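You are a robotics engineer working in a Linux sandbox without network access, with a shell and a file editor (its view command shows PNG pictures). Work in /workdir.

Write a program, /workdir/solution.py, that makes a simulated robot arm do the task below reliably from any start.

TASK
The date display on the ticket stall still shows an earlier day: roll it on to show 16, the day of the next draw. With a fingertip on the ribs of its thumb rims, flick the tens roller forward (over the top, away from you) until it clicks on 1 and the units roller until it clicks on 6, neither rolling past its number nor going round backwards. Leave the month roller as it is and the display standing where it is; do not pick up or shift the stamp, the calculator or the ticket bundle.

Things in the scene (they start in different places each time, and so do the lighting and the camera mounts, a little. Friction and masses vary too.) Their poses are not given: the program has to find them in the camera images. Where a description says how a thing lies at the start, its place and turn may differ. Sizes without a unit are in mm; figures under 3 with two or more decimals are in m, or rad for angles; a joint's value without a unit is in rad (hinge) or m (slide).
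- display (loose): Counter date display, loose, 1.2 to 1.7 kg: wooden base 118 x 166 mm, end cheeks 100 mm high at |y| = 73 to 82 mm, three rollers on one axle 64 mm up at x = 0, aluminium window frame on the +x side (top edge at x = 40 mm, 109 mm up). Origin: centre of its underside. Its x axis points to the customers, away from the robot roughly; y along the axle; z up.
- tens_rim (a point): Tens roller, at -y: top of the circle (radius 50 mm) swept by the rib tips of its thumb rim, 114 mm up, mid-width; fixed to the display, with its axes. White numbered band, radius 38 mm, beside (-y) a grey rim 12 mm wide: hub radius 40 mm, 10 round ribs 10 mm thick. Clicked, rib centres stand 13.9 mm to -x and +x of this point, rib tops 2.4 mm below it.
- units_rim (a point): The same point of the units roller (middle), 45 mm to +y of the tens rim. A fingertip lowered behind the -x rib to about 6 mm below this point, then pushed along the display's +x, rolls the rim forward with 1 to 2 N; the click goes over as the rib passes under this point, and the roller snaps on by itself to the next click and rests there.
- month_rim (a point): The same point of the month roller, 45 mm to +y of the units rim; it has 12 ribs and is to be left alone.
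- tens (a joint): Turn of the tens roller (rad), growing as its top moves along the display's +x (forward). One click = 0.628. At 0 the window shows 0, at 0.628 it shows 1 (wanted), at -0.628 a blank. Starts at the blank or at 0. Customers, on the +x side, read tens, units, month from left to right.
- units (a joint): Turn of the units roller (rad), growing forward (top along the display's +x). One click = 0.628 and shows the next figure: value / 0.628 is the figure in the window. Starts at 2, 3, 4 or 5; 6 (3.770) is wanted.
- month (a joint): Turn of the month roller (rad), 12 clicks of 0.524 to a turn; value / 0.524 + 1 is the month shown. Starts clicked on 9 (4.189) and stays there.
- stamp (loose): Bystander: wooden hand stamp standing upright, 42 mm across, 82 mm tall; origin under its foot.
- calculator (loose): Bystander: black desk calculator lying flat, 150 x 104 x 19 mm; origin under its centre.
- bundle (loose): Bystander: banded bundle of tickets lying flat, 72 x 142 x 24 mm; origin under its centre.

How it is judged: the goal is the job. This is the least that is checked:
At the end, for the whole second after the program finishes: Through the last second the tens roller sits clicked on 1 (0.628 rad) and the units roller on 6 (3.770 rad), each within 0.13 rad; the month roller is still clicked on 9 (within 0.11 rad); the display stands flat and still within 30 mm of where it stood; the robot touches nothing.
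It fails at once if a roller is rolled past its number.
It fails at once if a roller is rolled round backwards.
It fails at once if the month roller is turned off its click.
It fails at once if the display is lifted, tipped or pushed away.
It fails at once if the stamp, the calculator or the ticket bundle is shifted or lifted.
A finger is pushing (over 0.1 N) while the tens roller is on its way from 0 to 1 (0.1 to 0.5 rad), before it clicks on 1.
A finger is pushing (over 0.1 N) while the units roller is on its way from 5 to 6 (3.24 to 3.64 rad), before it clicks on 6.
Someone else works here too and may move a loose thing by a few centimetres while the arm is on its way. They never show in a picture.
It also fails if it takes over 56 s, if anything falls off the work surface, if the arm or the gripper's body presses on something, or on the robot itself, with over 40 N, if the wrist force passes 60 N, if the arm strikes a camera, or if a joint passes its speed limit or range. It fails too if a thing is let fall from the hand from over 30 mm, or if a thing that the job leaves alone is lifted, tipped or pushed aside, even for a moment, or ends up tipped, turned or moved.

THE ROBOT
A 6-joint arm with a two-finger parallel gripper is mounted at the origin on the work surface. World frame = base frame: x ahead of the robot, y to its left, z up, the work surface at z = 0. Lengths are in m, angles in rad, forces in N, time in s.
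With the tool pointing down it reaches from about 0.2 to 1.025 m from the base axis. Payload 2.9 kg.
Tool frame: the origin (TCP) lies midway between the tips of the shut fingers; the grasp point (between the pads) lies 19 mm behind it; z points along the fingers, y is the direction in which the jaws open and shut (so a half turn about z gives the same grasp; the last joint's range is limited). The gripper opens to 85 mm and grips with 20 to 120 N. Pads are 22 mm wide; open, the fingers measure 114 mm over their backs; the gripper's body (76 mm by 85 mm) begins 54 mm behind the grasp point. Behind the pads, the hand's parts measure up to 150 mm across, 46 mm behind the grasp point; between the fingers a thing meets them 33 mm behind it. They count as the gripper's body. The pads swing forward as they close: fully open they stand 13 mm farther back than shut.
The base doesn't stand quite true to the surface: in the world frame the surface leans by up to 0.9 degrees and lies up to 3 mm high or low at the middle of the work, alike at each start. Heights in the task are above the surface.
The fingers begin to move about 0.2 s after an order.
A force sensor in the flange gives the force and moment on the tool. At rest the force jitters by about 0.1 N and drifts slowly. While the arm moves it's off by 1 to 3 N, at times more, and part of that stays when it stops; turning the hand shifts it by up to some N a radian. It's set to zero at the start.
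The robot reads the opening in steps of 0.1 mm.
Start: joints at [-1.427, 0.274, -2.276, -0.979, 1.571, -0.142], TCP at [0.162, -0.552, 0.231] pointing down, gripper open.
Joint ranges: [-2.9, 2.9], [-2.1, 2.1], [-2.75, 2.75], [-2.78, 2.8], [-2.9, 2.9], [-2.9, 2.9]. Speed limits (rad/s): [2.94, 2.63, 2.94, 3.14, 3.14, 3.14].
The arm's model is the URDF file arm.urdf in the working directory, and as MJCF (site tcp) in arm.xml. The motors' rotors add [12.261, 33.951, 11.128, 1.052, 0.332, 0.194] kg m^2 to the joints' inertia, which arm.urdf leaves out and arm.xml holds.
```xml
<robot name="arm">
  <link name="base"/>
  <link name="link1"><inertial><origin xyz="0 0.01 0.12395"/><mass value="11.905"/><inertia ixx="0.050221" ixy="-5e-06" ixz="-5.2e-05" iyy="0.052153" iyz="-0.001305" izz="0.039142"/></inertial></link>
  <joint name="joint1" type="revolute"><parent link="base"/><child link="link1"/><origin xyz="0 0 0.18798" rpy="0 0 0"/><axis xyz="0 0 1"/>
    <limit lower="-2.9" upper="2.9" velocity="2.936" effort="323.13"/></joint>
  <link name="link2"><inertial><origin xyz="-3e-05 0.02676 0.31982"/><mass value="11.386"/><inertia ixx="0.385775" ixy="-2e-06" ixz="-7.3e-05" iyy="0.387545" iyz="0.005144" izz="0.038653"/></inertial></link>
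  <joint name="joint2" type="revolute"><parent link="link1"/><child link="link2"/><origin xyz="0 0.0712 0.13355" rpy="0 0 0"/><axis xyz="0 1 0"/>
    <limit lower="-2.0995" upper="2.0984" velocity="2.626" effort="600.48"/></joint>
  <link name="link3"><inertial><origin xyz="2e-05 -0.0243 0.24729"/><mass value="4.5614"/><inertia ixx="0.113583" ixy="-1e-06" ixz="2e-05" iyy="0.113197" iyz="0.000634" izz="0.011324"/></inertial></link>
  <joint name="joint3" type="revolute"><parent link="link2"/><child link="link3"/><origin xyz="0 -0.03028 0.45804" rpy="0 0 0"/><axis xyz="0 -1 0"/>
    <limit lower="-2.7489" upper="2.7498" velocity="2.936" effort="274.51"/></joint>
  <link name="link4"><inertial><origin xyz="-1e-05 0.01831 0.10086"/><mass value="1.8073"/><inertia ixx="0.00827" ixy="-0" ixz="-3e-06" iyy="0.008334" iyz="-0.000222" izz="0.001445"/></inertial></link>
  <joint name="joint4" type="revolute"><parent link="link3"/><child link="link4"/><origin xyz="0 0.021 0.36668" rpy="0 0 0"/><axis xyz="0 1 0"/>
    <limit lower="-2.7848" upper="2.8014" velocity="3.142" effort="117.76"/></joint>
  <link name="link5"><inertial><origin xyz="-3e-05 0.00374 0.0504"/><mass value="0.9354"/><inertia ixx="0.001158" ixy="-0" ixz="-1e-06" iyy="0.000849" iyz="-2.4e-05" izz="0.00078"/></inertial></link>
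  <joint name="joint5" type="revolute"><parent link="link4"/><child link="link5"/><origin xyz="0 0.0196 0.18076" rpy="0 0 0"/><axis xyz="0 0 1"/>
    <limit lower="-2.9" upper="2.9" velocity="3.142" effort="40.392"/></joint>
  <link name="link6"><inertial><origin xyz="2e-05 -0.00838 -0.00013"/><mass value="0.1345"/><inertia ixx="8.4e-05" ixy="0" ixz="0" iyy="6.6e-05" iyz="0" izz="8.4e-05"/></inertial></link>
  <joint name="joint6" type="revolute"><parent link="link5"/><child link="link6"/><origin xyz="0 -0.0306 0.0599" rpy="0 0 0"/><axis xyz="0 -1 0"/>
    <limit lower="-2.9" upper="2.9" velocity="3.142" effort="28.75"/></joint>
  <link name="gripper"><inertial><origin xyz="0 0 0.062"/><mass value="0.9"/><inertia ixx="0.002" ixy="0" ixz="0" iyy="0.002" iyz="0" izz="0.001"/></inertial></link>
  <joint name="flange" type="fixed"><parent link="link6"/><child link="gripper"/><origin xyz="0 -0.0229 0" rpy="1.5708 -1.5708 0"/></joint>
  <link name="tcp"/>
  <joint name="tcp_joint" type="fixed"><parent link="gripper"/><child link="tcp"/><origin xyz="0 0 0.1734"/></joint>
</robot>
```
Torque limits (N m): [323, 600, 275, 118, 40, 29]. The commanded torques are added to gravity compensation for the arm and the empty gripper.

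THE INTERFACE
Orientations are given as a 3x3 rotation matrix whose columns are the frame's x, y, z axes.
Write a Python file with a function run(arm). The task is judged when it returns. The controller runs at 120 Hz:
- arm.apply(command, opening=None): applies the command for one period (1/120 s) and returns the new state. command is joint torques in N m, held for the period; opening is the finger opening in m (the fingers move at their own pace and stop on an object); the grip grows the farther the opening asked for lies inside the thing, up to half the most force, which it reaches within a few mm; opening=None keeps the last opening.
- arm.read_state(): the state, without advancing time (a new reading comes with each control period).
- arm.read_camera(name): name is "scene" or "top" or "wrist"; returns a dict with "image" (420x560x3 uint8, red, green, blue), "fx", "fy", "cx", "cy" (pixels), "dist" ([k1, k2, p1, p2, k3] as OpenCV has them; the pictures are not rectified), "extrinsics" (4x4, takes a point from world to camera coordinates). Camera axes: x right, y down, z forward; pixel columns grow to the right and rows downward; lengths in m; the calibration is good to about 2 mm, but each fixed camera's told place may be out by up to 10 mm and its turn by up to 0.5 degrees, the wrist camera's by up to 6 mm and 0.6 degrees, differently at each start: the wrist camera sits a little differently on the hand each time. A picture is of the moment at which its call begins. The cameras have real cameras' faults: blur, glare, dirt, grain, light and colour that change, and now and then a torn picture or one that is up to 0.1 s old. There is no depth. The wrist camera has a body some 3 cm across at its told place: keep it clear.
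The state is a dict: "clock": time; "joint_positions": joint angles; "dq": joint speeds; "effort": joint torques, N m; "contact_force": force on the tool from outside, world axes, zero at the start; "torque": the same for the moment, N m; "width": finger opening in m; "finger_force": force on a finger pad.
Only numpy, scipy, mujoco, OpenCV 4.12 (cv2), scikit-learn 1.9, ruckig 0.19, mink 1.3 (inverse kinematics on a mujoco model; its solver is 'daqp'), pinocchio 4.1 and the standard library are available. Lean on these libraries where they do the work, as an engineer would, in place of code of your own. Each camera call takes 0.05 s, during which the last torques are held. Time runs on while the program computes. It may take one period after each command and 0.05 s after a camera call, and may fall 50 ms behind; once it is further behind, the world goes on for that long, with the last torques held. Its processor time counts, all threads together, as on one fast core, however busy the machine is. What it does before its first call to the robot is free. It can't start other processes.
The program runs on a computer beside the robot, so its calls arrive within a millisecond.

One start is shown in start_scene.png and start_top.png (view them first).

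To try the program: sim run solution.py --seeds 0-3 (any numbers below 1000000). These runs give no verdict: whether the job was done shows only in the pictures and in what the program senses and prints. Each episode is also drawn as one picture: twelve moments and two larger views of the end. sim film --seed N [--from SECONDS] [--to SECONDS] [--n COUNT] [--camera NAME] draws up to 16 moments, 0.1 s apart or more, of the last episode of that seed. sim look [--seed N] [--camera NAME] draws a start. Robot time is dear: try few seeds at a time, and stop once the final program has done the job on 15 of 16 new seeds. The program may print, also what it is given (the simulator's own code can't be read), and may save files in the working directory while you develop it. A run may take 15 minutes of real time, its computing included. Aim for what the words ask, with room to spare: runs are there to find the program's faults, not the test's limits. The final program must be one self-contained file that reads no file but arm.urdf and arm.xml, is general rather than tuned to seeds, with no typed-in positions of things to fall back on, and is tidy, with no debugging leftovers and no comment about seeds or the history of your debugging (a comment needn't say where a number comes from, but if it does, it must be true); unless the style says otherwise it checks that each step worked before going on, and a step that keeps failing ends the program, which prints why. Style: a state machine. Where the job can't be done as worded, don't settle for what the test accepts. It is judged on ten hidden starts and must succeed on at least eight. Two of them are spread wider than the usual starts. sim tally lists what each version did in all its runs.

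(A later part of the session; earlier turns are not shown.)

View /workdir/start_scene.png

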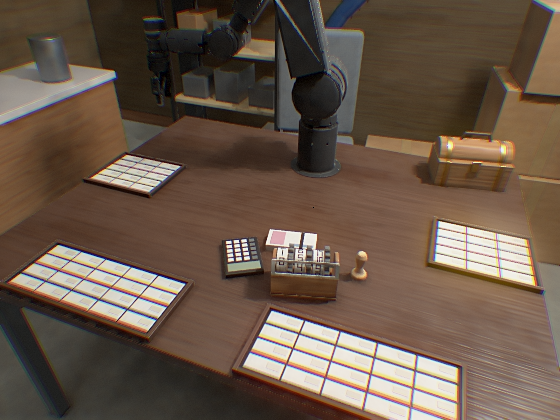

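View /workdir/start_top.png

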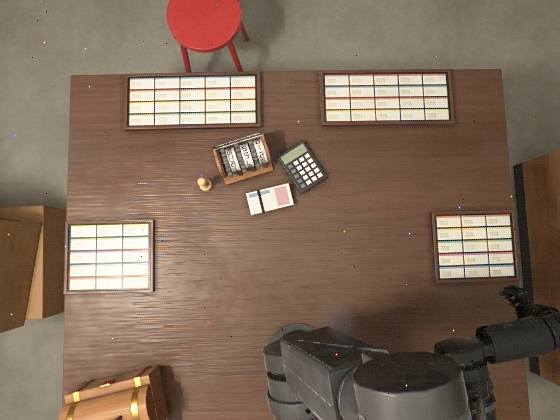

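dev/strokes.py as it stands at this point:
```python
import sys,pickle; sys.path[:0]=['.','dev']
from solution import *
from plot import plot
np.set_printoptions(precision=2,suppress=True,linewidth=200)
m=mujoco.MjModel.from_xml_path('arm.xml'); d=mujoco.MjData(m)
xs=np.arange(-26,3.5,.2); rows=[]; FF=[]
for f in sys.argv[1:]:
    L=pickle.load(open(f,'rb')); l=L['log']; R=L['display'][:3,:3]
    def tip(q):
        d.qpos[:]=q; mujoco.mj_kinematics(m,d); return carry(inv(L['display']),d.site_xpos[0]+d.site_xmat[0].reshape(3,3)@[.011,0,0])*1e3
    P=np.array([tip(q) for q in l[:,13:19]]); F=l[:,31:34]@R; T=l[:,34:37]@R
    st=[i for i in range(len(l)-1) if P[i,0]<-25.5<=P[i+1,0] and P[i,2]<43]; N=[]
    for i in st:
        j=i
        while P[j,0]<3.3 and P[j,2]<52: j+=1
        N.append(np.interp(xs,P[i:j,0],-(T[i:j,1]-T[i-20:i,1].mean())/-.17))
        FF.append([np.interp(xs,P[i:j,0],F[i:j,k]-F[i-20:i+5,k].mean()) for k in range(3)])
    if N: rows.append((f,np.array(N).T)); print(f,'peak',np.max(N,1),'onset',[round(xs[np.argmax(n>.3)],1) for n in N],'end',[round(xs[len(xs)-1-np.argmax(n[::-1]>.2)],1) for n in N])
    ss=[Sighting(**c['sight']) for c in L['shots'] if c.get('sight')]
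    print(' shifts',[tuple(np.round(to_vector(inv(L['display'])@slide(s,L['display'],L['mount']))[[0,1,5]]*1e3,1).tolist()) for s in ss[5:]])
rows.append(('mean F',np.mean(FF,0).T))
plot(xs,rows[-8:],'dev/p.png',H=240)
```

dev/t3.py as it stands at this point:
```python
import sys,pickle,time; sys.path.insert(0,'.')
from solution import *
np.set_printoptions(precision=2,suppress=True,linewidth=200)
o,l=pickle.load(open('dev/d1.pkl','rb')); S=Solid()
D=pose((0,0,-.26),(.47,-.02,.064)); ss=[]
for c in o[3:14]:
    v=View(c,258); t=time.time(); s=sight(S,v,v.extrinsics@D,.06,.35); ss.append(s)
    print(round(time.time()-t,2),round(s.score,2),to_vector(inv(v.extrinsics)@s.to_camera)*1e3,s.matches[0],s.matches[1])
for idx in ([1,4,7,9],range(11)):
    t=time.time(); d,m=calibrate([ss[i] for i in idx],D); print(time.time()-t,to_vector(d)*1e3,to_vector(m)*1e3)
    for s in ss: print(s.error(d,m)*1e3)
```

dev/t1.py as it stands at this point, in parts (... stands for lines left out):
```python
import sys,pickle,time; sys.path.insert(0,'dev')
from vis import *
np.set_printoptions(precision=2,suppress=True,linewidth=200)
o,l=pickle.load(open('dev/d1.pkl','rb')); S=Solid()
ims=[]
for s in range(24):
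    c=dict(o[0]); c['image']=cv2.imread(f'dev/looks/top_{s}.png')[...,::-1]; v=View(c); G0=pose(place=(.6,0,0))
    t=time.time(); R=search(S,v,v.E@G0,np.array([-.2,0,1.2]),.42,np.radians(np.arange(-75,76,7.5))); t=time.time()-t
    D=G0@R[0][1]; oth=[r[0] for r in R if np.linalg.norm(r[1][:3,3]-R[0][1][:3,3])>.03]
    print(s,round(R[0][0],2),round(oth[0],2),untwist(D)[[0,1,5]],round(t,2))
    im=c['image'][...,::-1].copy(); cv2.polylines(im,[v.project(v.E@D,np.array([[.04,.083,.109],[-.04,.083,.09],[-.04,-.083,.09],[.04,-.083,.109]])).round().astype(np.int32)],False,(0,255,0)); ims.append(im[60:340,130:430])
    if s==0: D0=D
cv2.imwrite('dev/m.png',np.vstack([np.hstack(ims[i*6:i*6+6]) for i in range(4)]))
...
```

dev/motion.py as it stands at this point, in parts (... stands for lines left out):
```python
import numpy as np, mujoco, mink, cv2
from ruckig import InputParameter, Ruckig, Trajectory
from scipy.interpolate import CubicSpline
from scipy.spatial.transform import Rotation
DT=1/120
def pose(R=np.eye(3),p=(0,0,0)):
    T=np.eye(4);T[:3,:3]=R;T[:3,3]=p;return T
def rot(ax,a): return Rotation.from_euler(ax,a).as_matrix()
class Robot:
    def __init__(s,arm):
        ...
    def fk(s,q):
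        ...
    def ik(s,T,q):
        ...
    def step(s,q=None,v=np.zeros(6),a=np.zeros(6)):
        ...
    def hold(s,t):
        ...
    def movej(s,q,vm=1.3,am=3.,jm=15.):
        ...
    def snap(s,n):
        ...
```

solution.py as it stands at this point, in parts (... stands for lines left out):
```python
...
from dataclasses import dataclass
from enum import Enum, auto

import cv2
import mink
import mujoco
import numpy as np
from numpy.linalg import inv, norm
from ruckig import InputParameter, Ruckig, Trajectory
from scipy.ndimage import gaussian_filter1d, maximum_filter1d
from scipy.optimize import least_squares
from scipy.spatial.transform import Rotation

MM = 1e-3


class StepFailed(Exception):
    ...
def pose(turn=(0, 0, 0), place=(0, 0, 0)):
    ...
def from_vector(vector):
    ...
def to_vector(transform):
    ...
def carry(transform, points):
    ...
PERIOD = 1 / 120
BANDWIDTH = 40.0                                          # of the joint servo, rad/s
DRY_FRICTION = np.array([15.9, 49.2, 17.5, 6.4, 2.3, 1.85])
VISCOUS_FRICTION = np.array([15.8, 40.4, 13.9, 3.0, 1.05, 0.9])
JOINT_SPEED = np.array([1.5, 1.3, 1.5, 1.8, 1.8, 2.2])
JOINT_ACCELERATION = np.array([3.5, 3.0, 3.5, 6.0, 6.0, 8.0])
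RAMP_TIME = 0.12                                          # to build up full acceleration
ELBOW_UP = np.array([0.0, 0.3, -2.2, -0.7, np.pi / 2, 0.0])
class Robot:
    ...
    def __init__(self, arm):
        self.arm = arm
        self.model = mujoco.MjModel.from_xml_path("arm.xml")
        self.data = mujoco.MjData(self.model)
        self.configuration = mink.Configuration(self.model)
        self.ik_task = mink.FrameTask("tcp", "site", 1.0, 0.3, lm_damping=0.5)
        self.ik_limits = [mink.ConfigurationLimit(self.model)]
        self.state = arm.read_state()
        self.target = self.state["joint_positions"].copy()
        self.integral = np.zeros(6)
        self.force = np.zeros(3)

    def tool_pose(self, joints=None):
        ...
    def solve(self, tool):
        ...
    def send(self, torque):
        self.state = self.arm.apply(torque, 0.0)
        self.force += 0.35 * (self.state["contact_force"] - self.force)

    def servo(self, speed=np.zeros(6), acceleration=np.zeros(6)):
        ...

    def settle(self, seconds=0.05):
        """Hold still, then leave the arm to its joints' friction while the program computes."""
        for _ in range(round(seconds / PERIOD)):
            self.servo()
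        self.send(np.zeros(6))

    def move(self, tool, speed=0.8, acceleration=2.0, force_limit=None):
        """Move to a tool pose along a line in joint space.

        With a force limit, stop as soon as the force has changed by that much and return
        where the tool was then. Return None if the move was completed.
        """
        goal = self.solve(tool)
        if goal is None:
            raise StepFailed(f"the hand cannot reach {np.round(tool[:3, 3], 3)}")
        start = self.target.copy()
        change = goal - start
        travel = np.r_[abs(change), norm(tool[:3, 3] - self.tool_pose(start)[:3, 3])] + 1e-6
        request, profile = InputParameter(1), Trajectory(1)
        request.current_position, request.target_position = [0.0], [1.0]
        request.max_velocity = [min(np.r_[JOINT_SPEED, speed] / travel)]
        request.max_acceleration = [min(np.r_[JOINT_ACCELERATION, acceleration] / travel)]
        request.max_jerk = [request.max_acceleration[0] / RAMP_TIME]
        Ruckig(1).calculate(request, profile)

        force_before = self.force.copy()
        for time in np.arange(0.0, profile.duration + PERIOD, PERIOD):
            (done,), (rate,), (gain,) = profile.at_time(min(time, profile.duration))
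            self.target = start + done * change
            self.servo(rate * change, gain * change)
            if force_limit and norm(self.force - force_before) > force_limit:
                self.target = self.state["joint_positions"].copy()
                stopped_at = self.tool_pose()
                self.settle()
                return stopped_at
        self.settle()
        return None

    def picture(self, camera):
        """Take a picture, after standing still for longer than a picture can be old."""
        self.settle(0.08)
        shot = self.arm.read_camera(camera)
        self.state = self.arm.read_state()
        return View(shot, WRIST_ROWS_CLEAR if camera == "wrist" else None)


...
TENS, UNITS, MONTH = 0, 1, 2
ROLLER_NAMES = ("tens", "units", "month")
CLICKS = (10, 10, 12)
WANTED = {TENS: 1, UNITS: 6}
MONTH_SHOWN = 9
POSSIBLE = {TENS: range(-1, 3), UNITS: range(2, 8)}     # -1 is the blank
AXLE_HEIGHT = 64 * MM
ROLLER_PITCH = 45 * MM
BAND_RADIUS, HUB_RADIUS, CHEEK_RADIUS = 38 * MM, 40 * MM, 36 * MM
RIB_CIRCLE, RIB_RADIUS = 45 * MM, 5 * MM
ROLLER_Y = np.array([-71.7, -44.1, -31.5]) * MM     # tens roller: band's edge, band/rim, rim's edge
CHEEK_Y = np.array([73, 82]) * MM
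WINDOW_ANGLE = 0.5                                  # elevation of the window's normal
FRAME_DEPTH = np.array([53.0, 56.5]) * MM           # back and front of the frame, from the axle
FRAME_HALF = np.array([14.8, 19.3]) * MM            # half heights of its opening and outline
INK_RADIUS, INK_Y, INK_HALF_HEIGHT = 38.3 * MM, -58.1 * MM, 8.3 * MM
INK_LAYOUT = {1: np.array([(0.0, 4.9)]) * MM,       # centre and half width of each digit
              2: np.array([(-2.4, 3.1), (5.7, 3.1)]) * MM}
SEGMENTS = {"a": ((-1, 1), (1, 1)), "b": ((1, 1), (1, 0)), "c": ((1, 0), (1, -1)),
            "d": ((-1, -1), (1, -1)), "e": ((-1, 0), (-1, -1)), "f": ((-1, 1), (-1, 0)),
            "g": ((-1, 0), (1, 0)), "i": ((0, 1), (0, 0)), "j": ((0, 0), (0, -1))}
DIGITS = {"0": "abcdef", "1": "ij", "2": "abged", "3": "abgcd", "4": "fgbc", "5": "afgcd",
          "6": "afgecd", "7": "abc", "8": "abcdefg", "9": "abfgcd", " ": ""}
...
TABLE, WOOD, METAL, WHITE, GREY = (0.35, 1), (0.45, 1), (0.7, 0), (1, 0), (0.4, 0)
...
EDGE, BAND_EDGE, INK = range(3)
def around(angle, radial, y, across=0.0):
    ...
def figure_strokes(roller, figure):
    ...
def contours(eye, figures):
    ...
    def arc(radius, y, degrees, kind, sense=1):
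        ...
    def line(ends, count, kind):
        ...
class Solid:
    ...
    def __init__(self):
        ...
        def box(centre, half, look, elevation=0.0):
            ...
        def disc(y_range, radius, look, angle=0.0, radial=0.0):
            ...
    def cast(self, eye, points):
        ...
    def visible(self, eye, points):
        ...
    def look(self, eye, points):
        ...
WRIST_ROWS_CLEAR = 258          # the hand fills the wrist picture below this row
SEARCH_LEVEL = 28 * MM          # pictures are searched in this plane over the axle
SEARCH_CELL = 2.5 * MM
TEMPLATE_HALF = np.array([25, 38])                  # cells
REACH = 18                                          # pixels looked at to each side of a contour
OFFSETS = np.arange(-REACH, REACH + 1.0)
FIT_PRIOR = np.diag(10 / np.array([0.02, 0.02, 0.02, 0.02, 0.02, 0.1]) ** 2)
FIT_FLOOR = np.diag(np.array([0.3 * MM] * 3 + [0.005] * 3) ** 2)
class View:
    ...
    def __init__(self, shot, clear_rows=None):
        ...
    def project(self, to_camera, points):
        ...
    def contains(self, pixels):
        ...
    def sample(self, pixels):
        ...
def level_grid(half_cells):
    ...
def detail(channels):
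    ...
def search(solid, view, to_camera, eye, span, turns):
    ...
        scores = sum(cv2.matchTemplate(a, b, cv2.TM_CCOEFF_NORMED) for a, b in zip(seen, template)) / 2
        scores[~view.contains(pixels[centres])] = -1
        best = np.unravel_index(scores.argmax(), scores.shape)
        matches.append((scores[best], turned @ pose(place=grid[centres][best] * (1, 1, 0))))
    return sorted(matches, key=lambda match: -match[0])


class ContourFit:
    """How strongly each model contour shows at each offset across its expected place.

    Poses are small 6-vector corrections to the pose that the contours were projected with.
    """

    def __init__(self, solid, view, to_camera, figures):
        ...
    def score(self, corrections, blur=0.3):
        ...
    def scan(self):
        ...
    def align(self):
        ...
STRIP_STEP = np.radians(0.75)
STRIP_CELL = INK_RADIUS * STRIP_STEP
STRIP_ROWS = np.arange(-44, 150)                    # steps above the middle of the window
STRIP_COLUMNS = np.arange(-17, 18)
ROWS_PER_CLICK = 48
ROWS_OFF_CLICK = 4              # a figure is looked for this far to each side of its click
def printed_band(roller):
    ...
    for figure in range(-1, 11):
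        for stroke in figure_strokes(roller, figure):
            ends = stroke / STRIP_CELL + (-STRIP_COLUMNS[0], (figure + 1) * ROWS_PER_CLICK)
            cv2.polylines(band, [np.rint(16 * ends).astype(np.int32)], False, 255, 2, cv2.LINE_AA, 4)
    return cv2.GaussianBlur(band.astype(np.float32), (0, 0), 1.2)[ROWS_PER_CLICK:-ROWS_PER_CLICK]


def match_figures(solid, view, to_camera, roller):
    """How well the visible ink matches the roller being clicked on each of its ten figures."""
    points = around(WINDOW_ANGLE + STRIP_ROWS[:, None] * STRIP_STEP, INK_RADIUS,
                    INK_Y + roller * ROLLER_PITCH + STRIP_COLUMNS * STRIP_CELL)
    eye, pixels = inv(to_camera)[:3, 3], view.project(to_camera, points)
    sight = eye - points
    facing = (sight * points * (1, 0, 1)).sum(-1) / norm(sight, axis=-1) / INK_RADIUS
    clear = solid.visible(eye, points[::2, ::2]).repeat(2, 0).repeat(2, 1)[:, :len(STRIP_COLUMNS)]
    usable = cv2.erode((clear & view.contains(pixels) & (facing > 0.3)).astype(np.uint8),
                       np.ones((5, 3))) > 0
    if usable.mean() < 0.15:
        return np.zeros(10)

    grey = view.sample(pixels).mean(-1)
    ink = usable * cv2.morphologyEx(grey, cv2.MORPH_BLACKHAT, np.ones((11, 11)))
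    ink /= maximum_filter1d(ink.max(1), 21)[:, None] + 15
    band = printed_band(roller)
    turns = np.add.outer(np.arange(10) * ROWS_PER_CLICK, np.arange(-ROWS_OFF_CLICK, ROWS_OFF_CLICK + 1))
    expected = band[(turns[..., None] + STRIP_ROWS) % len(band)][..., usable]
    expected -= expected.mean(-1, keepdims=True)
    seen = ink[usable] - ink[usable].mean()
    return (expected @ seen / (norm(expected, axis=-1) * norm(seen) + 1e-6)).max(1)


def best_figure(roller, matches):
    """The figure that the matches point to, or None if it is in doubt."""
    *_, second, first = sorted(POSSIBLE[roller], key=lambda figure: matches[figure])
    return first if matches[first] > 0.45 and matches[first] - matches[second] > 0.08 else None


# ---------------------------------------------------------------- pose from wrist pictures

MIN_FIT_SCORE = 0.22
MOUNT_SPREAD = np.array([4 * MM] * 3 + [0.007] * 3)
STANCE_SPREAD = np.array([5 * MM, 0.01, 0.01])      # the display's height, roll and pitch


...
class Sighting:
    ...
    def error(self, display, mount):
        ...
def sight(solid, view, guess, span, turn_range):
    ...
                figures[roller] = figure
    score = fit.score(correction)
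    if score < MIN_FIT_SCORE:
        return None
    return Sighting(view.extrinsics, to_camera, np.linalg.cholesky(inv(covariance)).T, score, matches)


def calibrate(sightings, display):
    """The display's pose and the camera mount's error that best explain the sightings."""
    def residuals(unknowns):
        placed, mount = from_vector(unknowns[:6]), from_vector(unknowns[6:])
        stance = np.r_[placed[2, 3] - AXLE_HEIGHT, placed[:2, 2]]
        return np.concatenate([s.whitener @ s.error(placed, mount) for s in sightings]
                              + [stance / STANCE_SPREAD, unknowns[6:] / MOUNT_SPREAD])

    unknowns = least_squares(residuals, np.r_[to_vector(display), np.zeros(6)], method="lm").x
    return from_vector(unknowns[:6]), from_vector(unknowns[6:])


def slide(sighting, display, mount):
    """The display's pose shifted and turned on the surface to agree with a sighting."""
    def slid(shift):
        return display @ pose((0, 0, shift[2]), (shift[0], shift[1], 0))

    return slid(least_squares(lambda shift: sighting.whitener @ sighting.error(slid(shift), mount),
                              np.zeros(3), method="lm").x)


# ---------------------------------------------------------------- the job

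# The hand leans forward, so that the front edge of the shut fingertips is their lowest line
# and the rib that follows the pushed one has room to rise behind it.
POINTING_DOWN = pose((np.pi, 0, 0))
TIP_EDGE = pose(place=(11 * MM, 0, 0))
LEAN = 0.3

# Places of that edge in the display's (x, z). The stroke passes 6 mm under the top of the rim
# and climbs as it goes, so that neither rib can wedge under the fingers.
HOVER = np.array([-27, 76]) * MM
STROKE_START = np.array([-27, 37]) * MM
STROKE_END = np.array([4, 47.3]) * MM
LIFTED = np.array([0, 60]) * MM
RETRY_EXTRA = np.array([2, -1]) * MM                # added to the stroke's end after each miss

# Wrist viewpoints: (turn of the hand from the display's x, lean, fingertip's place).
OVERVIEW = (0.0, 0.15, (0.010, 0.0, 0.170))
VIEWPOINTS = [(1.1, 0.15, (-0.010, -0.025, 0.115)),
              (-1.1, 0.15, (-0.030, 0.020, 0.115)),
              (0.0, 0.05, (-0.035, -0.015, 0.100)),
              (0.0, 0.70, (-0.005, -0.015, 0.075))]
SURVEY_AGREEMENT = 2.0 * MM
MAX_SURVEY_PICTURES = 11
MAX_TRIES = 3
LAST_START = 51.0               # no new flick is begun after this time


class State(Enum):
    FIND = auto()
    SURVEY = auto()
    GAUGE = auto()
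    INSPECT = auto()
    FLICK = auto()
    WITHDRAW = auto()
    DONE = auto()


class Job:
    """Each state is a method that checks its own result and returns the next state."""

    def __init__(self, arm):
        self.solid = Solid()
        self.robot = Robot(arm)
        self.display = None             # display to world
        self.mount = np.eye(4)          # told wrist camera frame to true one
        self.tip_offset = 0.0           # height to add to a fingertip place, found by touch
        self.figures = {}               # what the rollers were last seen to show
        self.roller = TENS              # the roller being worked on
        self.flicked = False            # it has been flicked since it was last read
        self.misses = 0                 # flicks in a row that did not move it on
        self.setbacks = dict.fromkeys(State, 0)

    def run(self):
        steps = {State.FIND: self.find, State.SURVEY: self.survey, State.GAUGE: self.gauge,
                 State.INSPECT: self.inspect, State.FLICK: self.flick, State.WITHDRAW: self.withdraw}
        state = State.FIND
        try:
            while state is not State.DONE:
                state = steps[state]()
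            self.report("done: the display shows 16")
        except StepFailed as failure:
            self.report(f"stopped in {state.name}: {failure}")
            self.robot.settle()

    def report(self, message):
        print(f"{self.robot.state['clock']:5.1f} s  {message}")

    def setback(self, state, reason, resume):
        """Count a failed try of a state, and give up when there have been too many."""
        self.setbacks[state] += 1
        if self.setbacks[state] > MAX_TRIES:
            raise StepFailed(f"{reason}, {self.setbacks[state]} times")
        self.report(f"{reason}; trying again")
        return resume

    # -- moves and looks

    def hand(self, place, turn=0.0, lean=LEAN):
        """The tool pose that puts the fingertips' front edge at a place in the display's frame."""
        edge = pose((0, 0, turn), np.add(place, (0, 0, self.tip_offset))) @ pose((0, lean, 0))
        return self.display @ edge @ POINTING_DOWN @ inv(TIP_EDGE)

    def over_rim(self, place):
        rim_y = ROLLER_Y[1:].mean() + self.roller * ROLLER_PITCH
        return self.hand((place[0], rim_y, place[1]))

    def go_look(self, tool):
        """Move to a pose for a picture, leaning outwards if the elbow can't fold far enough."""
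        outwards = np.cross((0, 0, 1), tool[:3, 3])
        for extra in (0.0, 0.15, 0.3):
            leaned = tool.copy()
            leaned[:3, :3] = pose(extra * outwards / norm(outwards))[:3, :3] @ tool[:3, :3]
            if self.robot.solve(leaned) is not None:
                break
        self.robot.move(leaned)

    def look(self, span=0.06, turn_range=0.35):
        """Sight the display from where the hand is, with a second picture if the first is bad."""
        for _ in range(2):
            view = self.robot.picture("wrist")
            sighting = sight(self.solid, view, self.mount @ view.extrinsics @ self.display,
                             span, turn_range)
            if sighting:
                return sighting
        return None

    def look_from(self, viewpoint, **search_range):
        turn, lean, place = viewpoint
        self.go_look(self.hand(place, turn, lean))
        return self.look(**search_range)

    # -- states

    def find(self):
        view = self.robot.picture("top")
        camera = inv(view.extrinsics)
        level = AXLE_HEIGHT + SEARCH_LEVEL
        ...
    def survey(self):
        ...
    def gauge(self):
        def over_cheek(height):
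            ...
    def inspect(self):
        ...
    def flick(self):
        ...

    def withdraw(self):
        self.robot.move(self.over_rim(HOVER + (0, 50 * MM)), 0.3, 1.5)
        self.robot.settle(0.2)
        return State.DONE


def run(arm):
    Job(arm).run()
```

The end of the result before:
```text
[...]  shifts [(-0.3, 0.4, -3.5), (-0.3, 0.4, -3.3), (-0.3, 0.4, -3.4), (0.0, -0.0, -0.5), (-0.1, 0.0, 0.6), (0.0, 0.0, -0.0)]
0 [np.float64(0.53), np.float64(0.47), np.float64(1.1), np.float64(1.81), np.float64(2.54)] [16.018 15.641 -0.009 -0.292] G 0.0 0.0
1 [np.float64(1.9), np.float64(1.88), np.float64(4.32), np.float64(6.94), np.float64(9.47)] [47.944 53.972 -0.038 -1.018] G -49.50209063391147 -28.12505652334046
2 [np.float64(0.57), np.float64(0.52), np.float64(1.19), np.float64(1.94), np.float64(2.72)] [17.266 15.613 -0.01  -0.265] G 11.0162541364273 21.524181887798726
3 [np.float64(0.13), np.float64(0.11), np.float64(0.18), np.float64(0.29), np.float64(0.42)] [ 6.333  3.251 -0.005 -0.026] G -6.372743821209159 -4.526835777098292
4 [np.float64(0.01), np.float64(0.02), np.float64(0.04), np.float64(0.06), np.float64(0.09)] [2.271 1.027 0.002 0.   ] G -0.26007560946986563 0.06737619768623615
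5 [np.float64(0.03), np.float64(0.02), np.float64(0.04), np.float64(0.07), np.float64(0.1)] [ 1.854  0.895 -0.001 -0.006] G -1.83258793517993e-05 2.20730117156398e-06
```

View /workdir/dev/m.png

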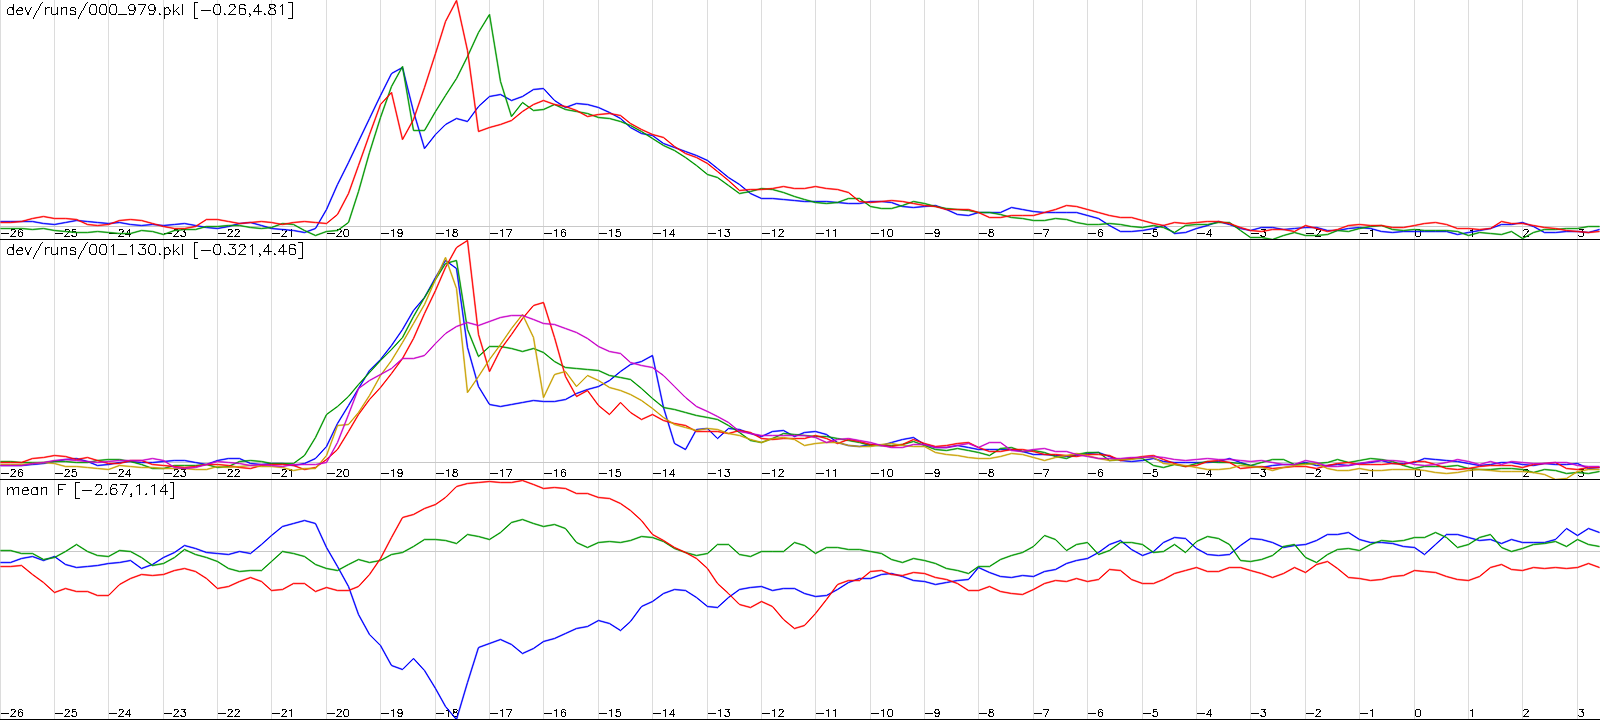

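```bash
cd /workdir; for s in $(seq 24 95); do p=$(sim look --seed $s --camera top | awk '{print $2}'); mv $p dev/looks/top_$s.png; done;  for s in $(seq 0 47); do p=$(sim look --seed $s --camera wrist | awk '{print $2}'); mv $p dev/looks/wrist_$s.png; done
cat > dev/t4.py <<'E'
import sys,pickle,time; sys.path.insert(0,'.')
from solution import *
np.set_printoptions(precision=2,suppress=True,linewidth=200)
o,l=pickle.load(open('dev/d1.pkl','rb')); S=Solid(); ims=[]; A=[]
for s in range(24,96):
    c=dict(o[0]); c['image']=cv2.imread(f'dev/looks/top_{s}.png')[...,::-1]; v=View(c); G0=pose(place=(.465,.03,.064))
    R=search(S,v,v.extrinsics@G0,np.array([-.09,0.015,1.18]),.45,np.radians(np.arange(-75,76,7.5)))
    D=G0@R[0][1]; oth=[r[0] for r in R if np.linalg.norm(r[1][:3,3]-R[0][1][:3,3])>.06]
    A.append(to_vector(D)[[0,1,5]])
    im=c['image'][...,::-1].copy(); cv2.polylines(im,[v.project(v.extrinsics@D,np.array([[.04,.083,.045],[-.04,.083,.03],[-.04,-.083,.03],[.04,-.083,.045]])).round().astype(np.int32)],False,(0,255,0))
    u=v.project(v.extrinsics@D,np.zeros((1,3)))[0]; im=cv2.getRectSubPix(im,(150,150),tuple(map(float,u))); cv2.putText(im,f'{s} {R[0][0]:.2f} {oth[0]:.2f}',(2,12),0,.45,(0,255,255)); ims.append(im)
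cv2.imwrite('dev/m.png',np.vstack([np.hstack(ims[i*12:i*12+12]) for i in range(6)]))
A=np.array(A); print(A.min(0),A.max(0),np.hypot(A[:,0],A[:,1]).min(),np.hypot(A[:,0],A[:,1]).max(),abs(A[:,2]-np.arctan2(A[:,1],A[:,0])).max())
ims=[cv2.putText(cv2.resize(cv2.imread(f'dev/looks/wrist_{s}.png'),None,fx=.4,fy=.4,interpolation=cv2.INTER_NEAREST),str(s),(3,160),0,.6,(0,255,0),2) for s in range(48)]
cv2.imwrite('dev/p.png',np.vstack([np.hstack(ims[i*8:i*8+8]) for i in range(6)]))
E
OMP_NUM_THREADS=1 python3 dev/t4.py
```

View /workdir/dev/m.png

View /workdir/dev/p.png

```text
[ 0.41 -0.26 -0.79] [0.66 0.23 0.65] 0.4288720671715518 0.6912533905884296 0.758454658546889
```

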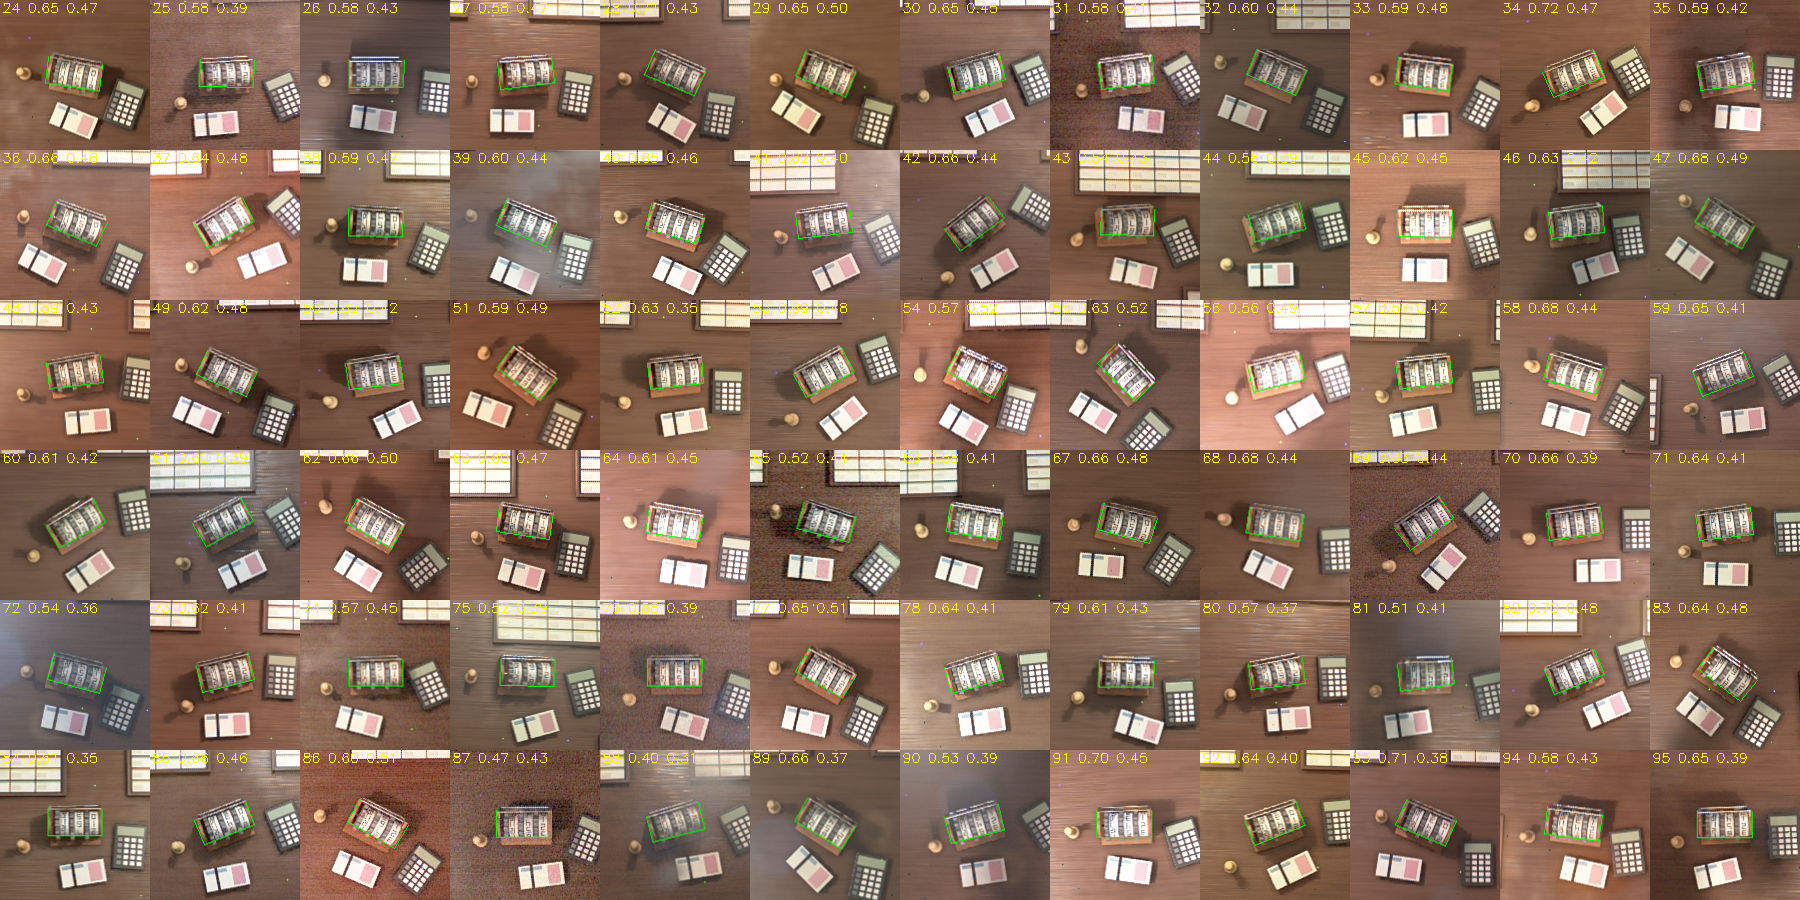

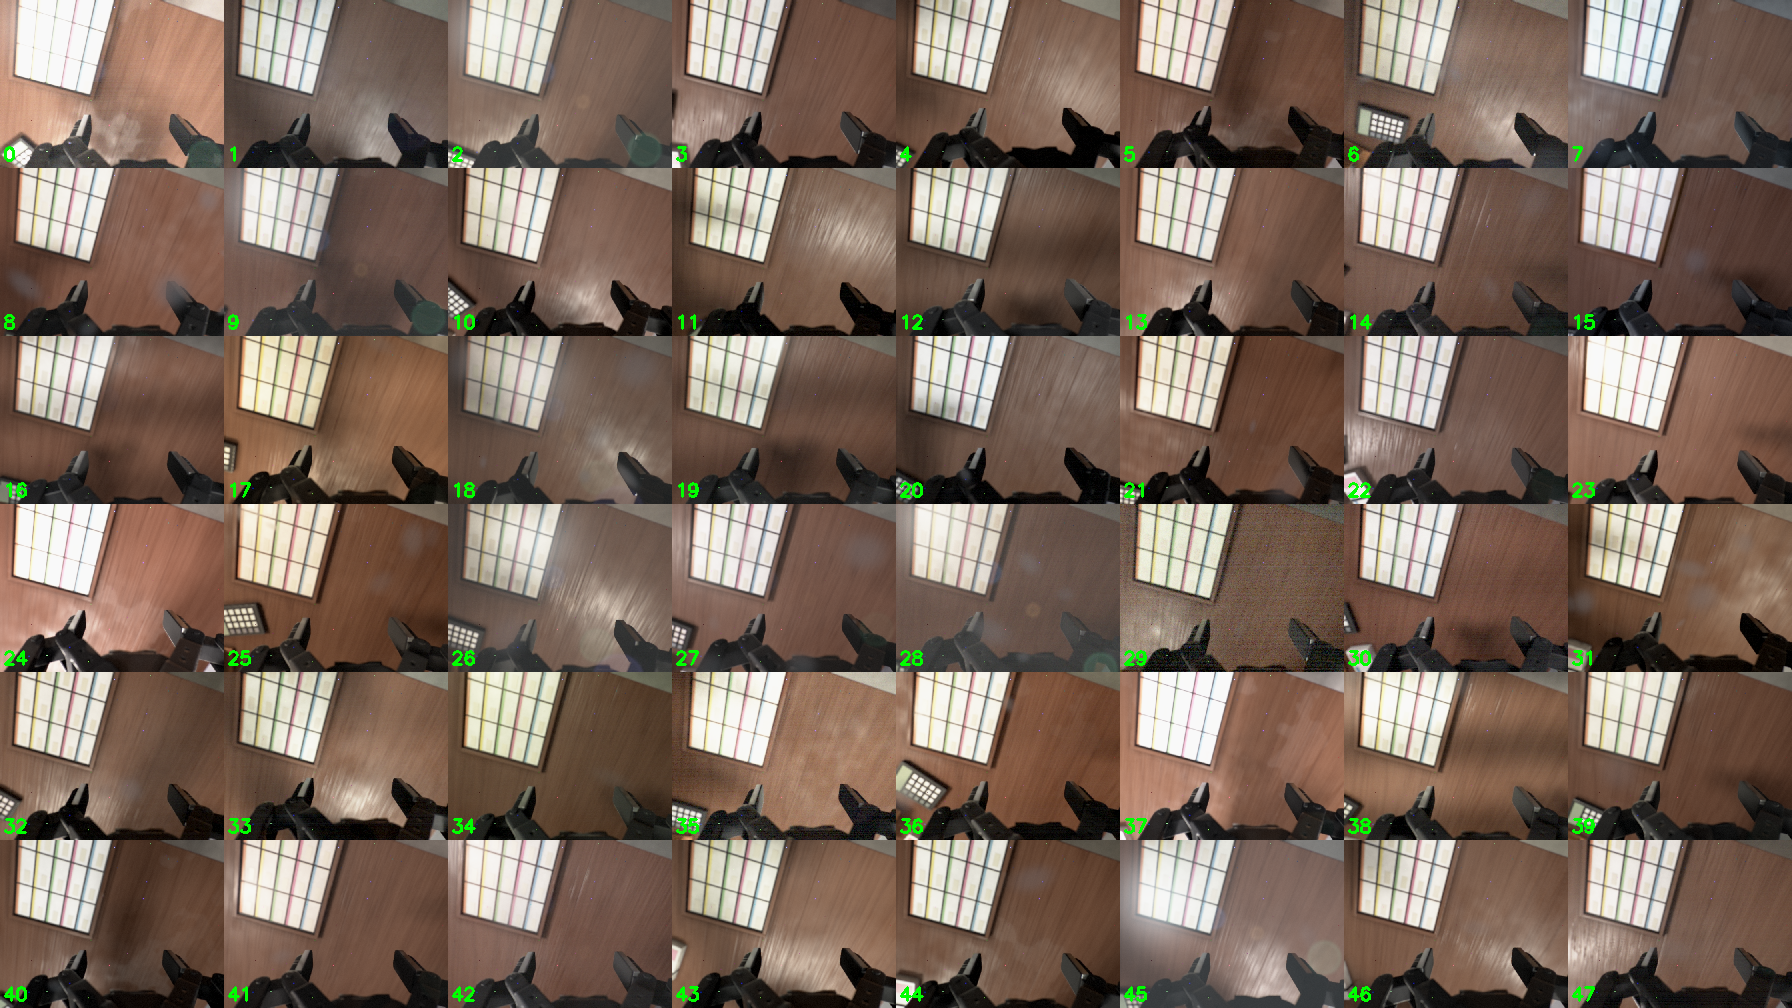

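```bash
cd /workdir; python3 - <<'E'
s=open('solution.py').read()
def rep(a,b):
    global s
    assert s.count(a)==1,a
    s=s.replace(a,b)
def between(a,b,new):
    global s
    i=s.index(a); j=s.index(b,i); s=s[:i]+new+s[j:]
rep("from scipy.ndimage","from scipy.interpolate import CubicSpline\nfrom scipy.ndimage")
rep("        self.force = np.zeros(3)\n","        self.wrench = np.zeros((2, 3))          # force and moment on the tool, smoothed\n")
rep('''        self.force += 0.35 * (self.state["contact_force"] - self.force)''','''        self.wrench += 0.4 * ([self.state["contact_force"], self.state["torque"]] - self.wrench)''')
between("    def move(self, tool,","    def picture(",'''    def move(self, *tools, speed=0.3, acceleration=1.5, guard=None):
        """Move smoothly through tool poses, and return True on arriving at the last.

        A guard is a (force, moment) pair: if either changes by that much on the way,
        stop at once and return False.
        """
        knots = [self.target] + [self.solve(tool) for tool in tools]
        if any(joints is None for joints in knots):
            raise StepFailed(f"the hand cannot reach {np.round(tools[-1][:3, 3], 3)}")
        places = [self.tool_pose(joints)[:3, 3] for joints in knots]
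        lengths = np.r_[0, np.cumsum(norm(np.diff(places, axis=0), axis=1) + 1e-6)]
        path = CubicSpline(lengths / lengths[-1], knots)
        travel = np.r_[abs(path(np.linspace(0, 1, 9), 1)).max(0) + 1e-6, lengths[-1]]
        request, profile = InputParameter(1), Trajectory(1)
        request.current_position, request.target_position = [0.0], [1.0]
        request.max_velocity = [min(np.r_[JOINT_SPEED, speed] / travel)]
        request.max_acceleration = [min(np.r_[JOINT_ACCELERATION, acceleration] / travel)]
        request.max_jerk = [request.max_acceleration[0] / RAMP_TIME]
        Ruckig(1).calculate(request, profile)

        wrench_before = self.wrench.copy()
        for time in np.arange(0.0, profile.duration + PERIOD, PERIOD):
            (done,), (rate,), (gain,) = profile.at_time(min(time, profile.duration))
            self.target = path(done)
            self.servo(path(done, 1) * rate, path(done, 1) * gain + path(done, 2) * rate ** 2)
            if guard and any(norm(self.wrench - wrench_before, axis=1) > guard):
                self.target = self.state["joint_positions"].copy()
                self.settle()
                return False
        self.settle()
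        return True

''')
between("def match_figures(","# ---------------------------------------------------------------- pose from wrist",open('/dev/stdin').read() if False else s[s.index("def match_figures("):s.index("# ---------------------------------------------------------------- pose from wrist")])
rep('''def best_figure(roller, matches):
    """The figure that the matches point to, or None if it is in doubt."""
''','''def best_figure(roller, matches):
    """The figure that matches from one or more pictures point to, or None if it is in doubt."""
    matches = np.atleast_2d(matches).mean(0)
''')
between("# Places of that edge in","# Wrist viewpoints",'''# Places of that edge in the display's (x, z). The stroke passes about 6 mm under the top of the
# rim on an arc that at first climbs faster than the rib does, so that friction cannot wedge it.
HOVER = np.array([-25, 76]) * MM
STROKE = np.array([(-25, 35.5), (-12, 42.5), (4, 46.5)]) * MM
RETRY_EXTRA = np.array([(0, 0), (0, -0.5), (2, -1)]) * MM       # added to it after each miss

# Changes of (force, moment) that stop a move. The moment is by far the quieter signal.
APPROACH_GUARD = (8.0, 0.30)
TOUCH_GUARD = (6.0, 0.15)
STROKE_GUARD = (8.0, 0.70)

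''')
between("    def over_rim(self","    def go_look(",'''    def over_rim(self, place):
        rim_y = ROLLER_Y[1:].mean() + self.roller * ROLLER_PITCH
        return self.hand((place[0], rim_y, place[1]))

    def over_cheek(self, height):
        return self.hand((0.0, -CHEEK_Y.mean() - 2 * MM, CHEEK_RADIUS + height))

    def fingertip(self):
        """Where the fingertips' front edge is in the display's frame."""
        return (inv(self.display) @ self.robot.tool_pose() @ TIP_EDGE)[:3, 3]

''')
rep("        self.robot.move(leaned)\n","        self.robot.move(leaned, speed=0.8, acceleration=2.0)\n")
between("    # -- states","def run(arm)",'''    def hover(self, place):
        """Go to the tool pose place() and look, following the display until it lies as expected."""
        for _ in range(MAX_TRIES):
            self.robot.move(place())
            sighting = self.look()
            if not sighting:
                break
            before, self.display = self.display, slide(sighting, self.display, self.mount)
            moved = to_vector(inv(before) @ self.display)
            if norm(moved[:2]) < 2.5 * MM and abs(moved[5]) < 0.03:
                return sighting
            self.report(f"the display has moved by {norm(moved[:2]) / MM:.0f} mm")
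        return None

    # -- states

    def find(self):
        """Try the likeliest places in the top picture until the wrist camera confirms one."""
        self.robot.move(self.home, speed=0.8, acceleration=2.0)
        for self.display in likely_places(self.solid, self.robot.picture("top")):
            sighting = self.look_from(OVERVIEW, span=0.09, turn_range=0.5)
            if sighting:
                self.display = slide(sighting, self.display, self.mount)
                return State.SURVEY
        return self.setback(State.FIND, "the wrist camera does not see the display", State.FIND)

    def survey(self):
        """Go round the viewpoints until the newest pictures from all of them agree."""
        sightings = {}
        for count in range(MAX_SURVEY_PICTURES):
            index = count % len(VIEWPOINTS)
            sighting = self.look_from(VIEWPOINTS[index])
            if not sighting:
                continue
            sightings[index] = sighting
            self.display = slide(sighting, self.display, self.mount)
            if len(sightings) < len(VIEWPOINTS):
                continue
            display, mount = calibrate(sightings.values(), self.display)
            worst = max(norm(s.error(display, mount)[:3]) for s in sightings.values())
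            if worst < SURVEY_AGREEMENT:
                self.display, self.mount, self.tip_offset = display, mount, 0.0
                self.expected = read_rollers(sightings.values())
                self.report(f"display at {np.round(display[:3, 3], 3)}, "
                            f"views agree within {worst / MM:.1f} mm")
                return State.GAUGE
        return self.setback(State.SURVEY, "the wrist pictures do not agree", State.FIND)

    def gauge(self):
        robot = self.robot
        if not self.hover(lambda: self.over_cheek(40 * MM)):
            return self.setback(State.GAUGE, "the display was lost from sight", State.FIND)
        touched = False
        if robot.move(self.over_cheek(5 * MM), speed=0.05, acceleration=0.3, guard=APPROACH_GUARD):
            robot.settle(0.1)
            touched = not robot.move(self.over_cheek(-6 * MM), speed=0.008, acceleration=0.1,
                                     guard=TOUCH_GUARD)
        offset = self.fingertip()[2] - CHEEK_RADIUS
        robot.move(self.over_cheek(40 * MM))
        if not touched or not -5 * MM < offset < 3 * MM:
            return self.setback(State.GAUGE, "the end cheek was not met where seen", State.SURVEY)
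        self.tip_offset = offset
        self.report(f"touched the cheek {offset / MM:+.1f} mm from where it was seen")
        return State.INSPECT

    def inspect(self):
        """Read the rollers; a reading that is not the expected one must hold from other sides too."""
        sightings = [self.hover(lambda: self.over_rim(HOVER))]
        if not sightings[0]:
            return self.setback(State.INSPECT, "the display was lost from sight", State.FIND)
        figures = read_rollers(sightings)
        if figures is None or figures != self.expected:
            sightings += filter(None, [self.look_from(viewpoint) for viewpoint in VIEWPOINTS[2:]])
            figures = read_rollers(sightings)
            if figures is None or not self.hover(lambda: self.over_rim(HOVER)):
                return self.setback(State.INSPECT, "the rollers cannot be read", State.INSPECT)
        self.report(f"tens {figures[TENS]}, units {figures[UNITS]}")
        self.misses = self.misses + 1 if figures == self.figures else 0
        self.figures = self.expected = figures

        for roller, wanted in WANTED.items():
            if figures[roller] > wanted:
                raise StepFailed(f"the {ROLLER_NAMES[roller]} roller is past its number")
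        to_do = [roller for roller, wanted in WANTED.items() if figures[roller] < wanted]
        if not to_do:
            return State.WITHDRAW
        if self.misses >= MAX_TRIES:
            raise StepFailed(f"the {ROLLER_NAMES[self.roller]} roller does not click on")
        self.roller = to_do[0]
        return State.FLICK

    def flick(self):
        robot = self.robot
        start, *arc = [self.over_rim(place) for place in STROKE + self.misses * RETRY_EXTRA]
        robot.move(self.over_rim(HOVER))
        if not robot.move(start, speed=0.06, acceleration=0.3, guard=APPROACH_GUARD):
            self.report("the fingertip was stopped on its way down")
        elif not robot.move(*arc, speed=0.03, acceleration=0.3, guard=STROKE_GUARD):
            self.report("the stroke met too much force and was cut short")
        else:
            self.expected = {**self.figures, self.roller: self.figures[self.roller] + 1}
        robot.move(self.over_rim((self.fingertip()[0] - 2 * MM, 62 * MM)), speed=0.1, acceleration=0.8)
        return State.INSPECT

    def withdraw(self):
        self.robot.move(self.over_rim(HOVER + (0, 50 * MM)))
        self.robot.settle(0.2)
        return State.DONE


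''')
rep('''        self.figures = {}               # what the rollers were last seen to show
''','''        self.figures = None             # what the rollers were last seen to show
        self.expected = None            # what they should show now
''')
rep("        self.flicked = False            # it has been flicked since it was last read\n","")
rep("        self.display = None  ","        self.home = self.robot.tool_pose()\n        self.display = None  ")
rep('''            while state is not State.DONE:
''','''            while state is not State.DONE:
                if state is not State.WITHDRAW and self.robot.state["clock"] > LAST_START:
                    raise StepFailed("time has run out")
''')
rep("LAST_START = 51.0               # no new flick is begun after this time","LAST_START = 52.0               # no new step is begun after this time")
rep('''class ContourFit:''','''def likely_places(solid, view):
    """The two best distinct poses of the display in a picture from overhead."""
    camera = inv(view.extrinsics)
    eye, axis = camera[:3, 3], camera[:3, 2]
    middle = eye + axis * (AXLE_HEIGHT + SEARCH_LEVEL - eye[2]) / axis[2]
    guess = pose(place=middle - (0, 0, SEARCH_LEVEL))
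    best, *others = [guess @ offset for _, offset in search(
        solid, view, view.extrinsics @ guess, eye - guess[:3, 3], 0.45, np.radians(np.arange(-75, 76, 7.5)))]
    return [best] + [other for other in others if norm(other[:3, 3] - best[:3, 3]) > 0.06][:1]


class ContourFit:''')
rep('''def calibrate(''','''def read_rollers(sightings):
    """The tens and units figures by all the sightings together, or None if either is in doubt."""
    figures = {roller: best_figure(roller, [s.matches[roller] for s in sightings]) for roller in WANTED}
    return None if None in figures.values() else figures


def calibrate(''')
open('solution.py','w').write(s)
E
cat solution.py dev/hook.py > dev/s.py; for s in 24 28 29 45; do sim run dev/s.py --seeds $s; done; python3 dev/strokes.py dev/runs/00[2-5]* | sed 's/np.float64//g'
```

View /workdir/dev/p.png

```text
seed 24: stopped at 56.00 s: out of time (56.0 s, 4.66 s of it while the program computed)
  peaks (forces smoothed over 0.04 s; joint_speed as a share of its limit): {'wrist_N': 2.26, 'joint_speed': 0.7}
  printed:
     18.0 s  the wrist pictures do not agree; trying again
     37.5 s  the wrist pictures do not agree; trying again
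    dev/runs/002_396.pkl mount [0. 0. 0. 0. 0. 0.] disp [ 467.2  156.1   64.     0.     0.  -185.8]
seed 24 drawn, picture: /workdir/pics/film_6_24.png
1 run
seed 28: ran (26.56 s, 2.06 s of it while the program computed)
  peaks (forces smoothed over 0.04 s; joint_speed as a share of its limit): {'wrist_N': 3.45, 'joint_speed': 0.7}
  printed:
      7.8 s  display at [0.553 0.063 0.061], views agree within 0.5 mm
     11.8 s  touched the cheek -1.4 mm from where it was seen
     14.8 s  the rollers cannot be read; trying again
     18.2 s  the rollers cannot be read; trying again
     21.7 s  the rollers cannot be read; trying again
     25.1 s  stopped in INSPECT: the rollers cannot be read, 4 times
    dev/runs/003_233.pkl mount [-2.5 -2.2  2.2  6.2  1.2  4. ] disp [ 553.6   63.3   61.2  -14.1   -9.7 -430.2]
seed 28 drawn, picture: /workdir/pics/film_7_28.png
1 run
seed 29: ran (30.21 s, 1.48 s of it while the program computed)
  peaks (forces smoothed over 0.04 s; joint_speed as a share of its limit): {'wrist_N': 3.5, 'joint_speed': 0.7}
  printed:
      7.5 s  display at [ 0.448 -0.01   0.062], views agree within 0.7 mm
     11.5 s  touched the cheek -1.0 mm from where it was seen
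     12.2 s  tens 0, units 3
     16.1 s  tens 1, units 3
     20.3 s  tens 1, units 4
     24.1 s  tens 1, units 5
     27.9 s  tens 1, units 6
     28.9 s  done: the display shows 16
    dev/runs/004_463.pkl mount [ 0.2  4.4 -1.1  1.2  0.1  0.6] disp [ 448.5  -10.7   62.4  -13.1  -11.  -384.5]
seed 29 drawn, picture: /workdir/pics/film_8_29.png
1 run
seed 45: ran (22.67 s, 1.28 s of it while the program computed)
  peaks (forces smoothed over 0.04 s; joint_speed as a share of its limit): {'wrist_N': 3.42, 'joint_speed': 0.7}
  printed:
      7.9 s  display at [0.473 0.044 0.061], views agree within 1.0 mm
     11.7 s  touched the cheek -0.4 mm from where it was seen
     12.4 s  tens 0, units 5
     16.2 s  tens 1, units 5
     20.4 s  tens 1, units 6
     21.4 s  done: the display shows 16
    dev/runs/005_709.pkl mount [-0.5  2.8  3.  -2.2  4.2  3.7] disp [473.   43.3  60.7 -12.1  -6.8  13. ]
seed 45 drawn, picture: /workdir/pics/film_9_45.png
1 run
 shifts [(0.0, -0.0, -0.0), (-2.2, 6.7, -0.2), (-9.1, 9.1, -0.4), (-0.0, 0.0, 0.1), (-2.2, 6.7, -0.5), (-2.0, 8.0, -4.4), (-9.1, 9.1, -1.3), (0.0, 0.0, 0.1), (-2.2, 6.7, -0.4), (-9.1, 9.0, -0.7), (0.0, 0.0, 0.3), (-2.2, 6.7, -0.1), (-9.1, 9.1, -0.6), (-0.0, 0.0, -0.1), (-2.2, 6.7, -0.3), (-2.0, 8.0, -4.7), (-9.1, 9.1, -1.6), (-0.0, -0.0, 0.1), (-2.2, 6.7, -0.3), (-9.1, 9.0, -0.5), (-0.0, -0.0, -0.1), (-2.2, 6.7, -0.3), (-9.1, 9.0, -0.8), (0.0, 0.0, 0.0)]
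 shifts [(-0.4, 0.1, -1.8), (-0.1, -0.0, 0.5), (-0.2, -0.1, -1.7), (0.1, -0.2, -0.8), (-0.0, -0.0, 0.1), (-0.2, -0.1, -1.3), (0.0, -0.2, -0.5), (-0.0, -0.0, 0.2), (-0.2, -0.1, -1.5), (0.0, -0.2, -0.2), (-0.0, -0.0, 0.0), (-0.2, -0.1, -1.1), (-0.0, -0.2, -0.7)]
dev/runs/004_463.pkl peak [2.29 1.43] onset [(-20.6), (-20.0)] end [(-7.2), (-5.6)]
 shifts [(-1.0, 0.7, -8.0), (-0.5, 0.4, -4.8), (-0.5, 0.4, -3.8), (-0.0, -0.0, -0.9), (-0.1, 0.0, -0.6), (0.0, 0.0, 0.0)]
 shifts [(-0.4, 0.8, -6.0), (-0.1, 0.5, -3.8), (-0.1, 0.5, -2.5), (0.0, 0.0, 0.0)]
```

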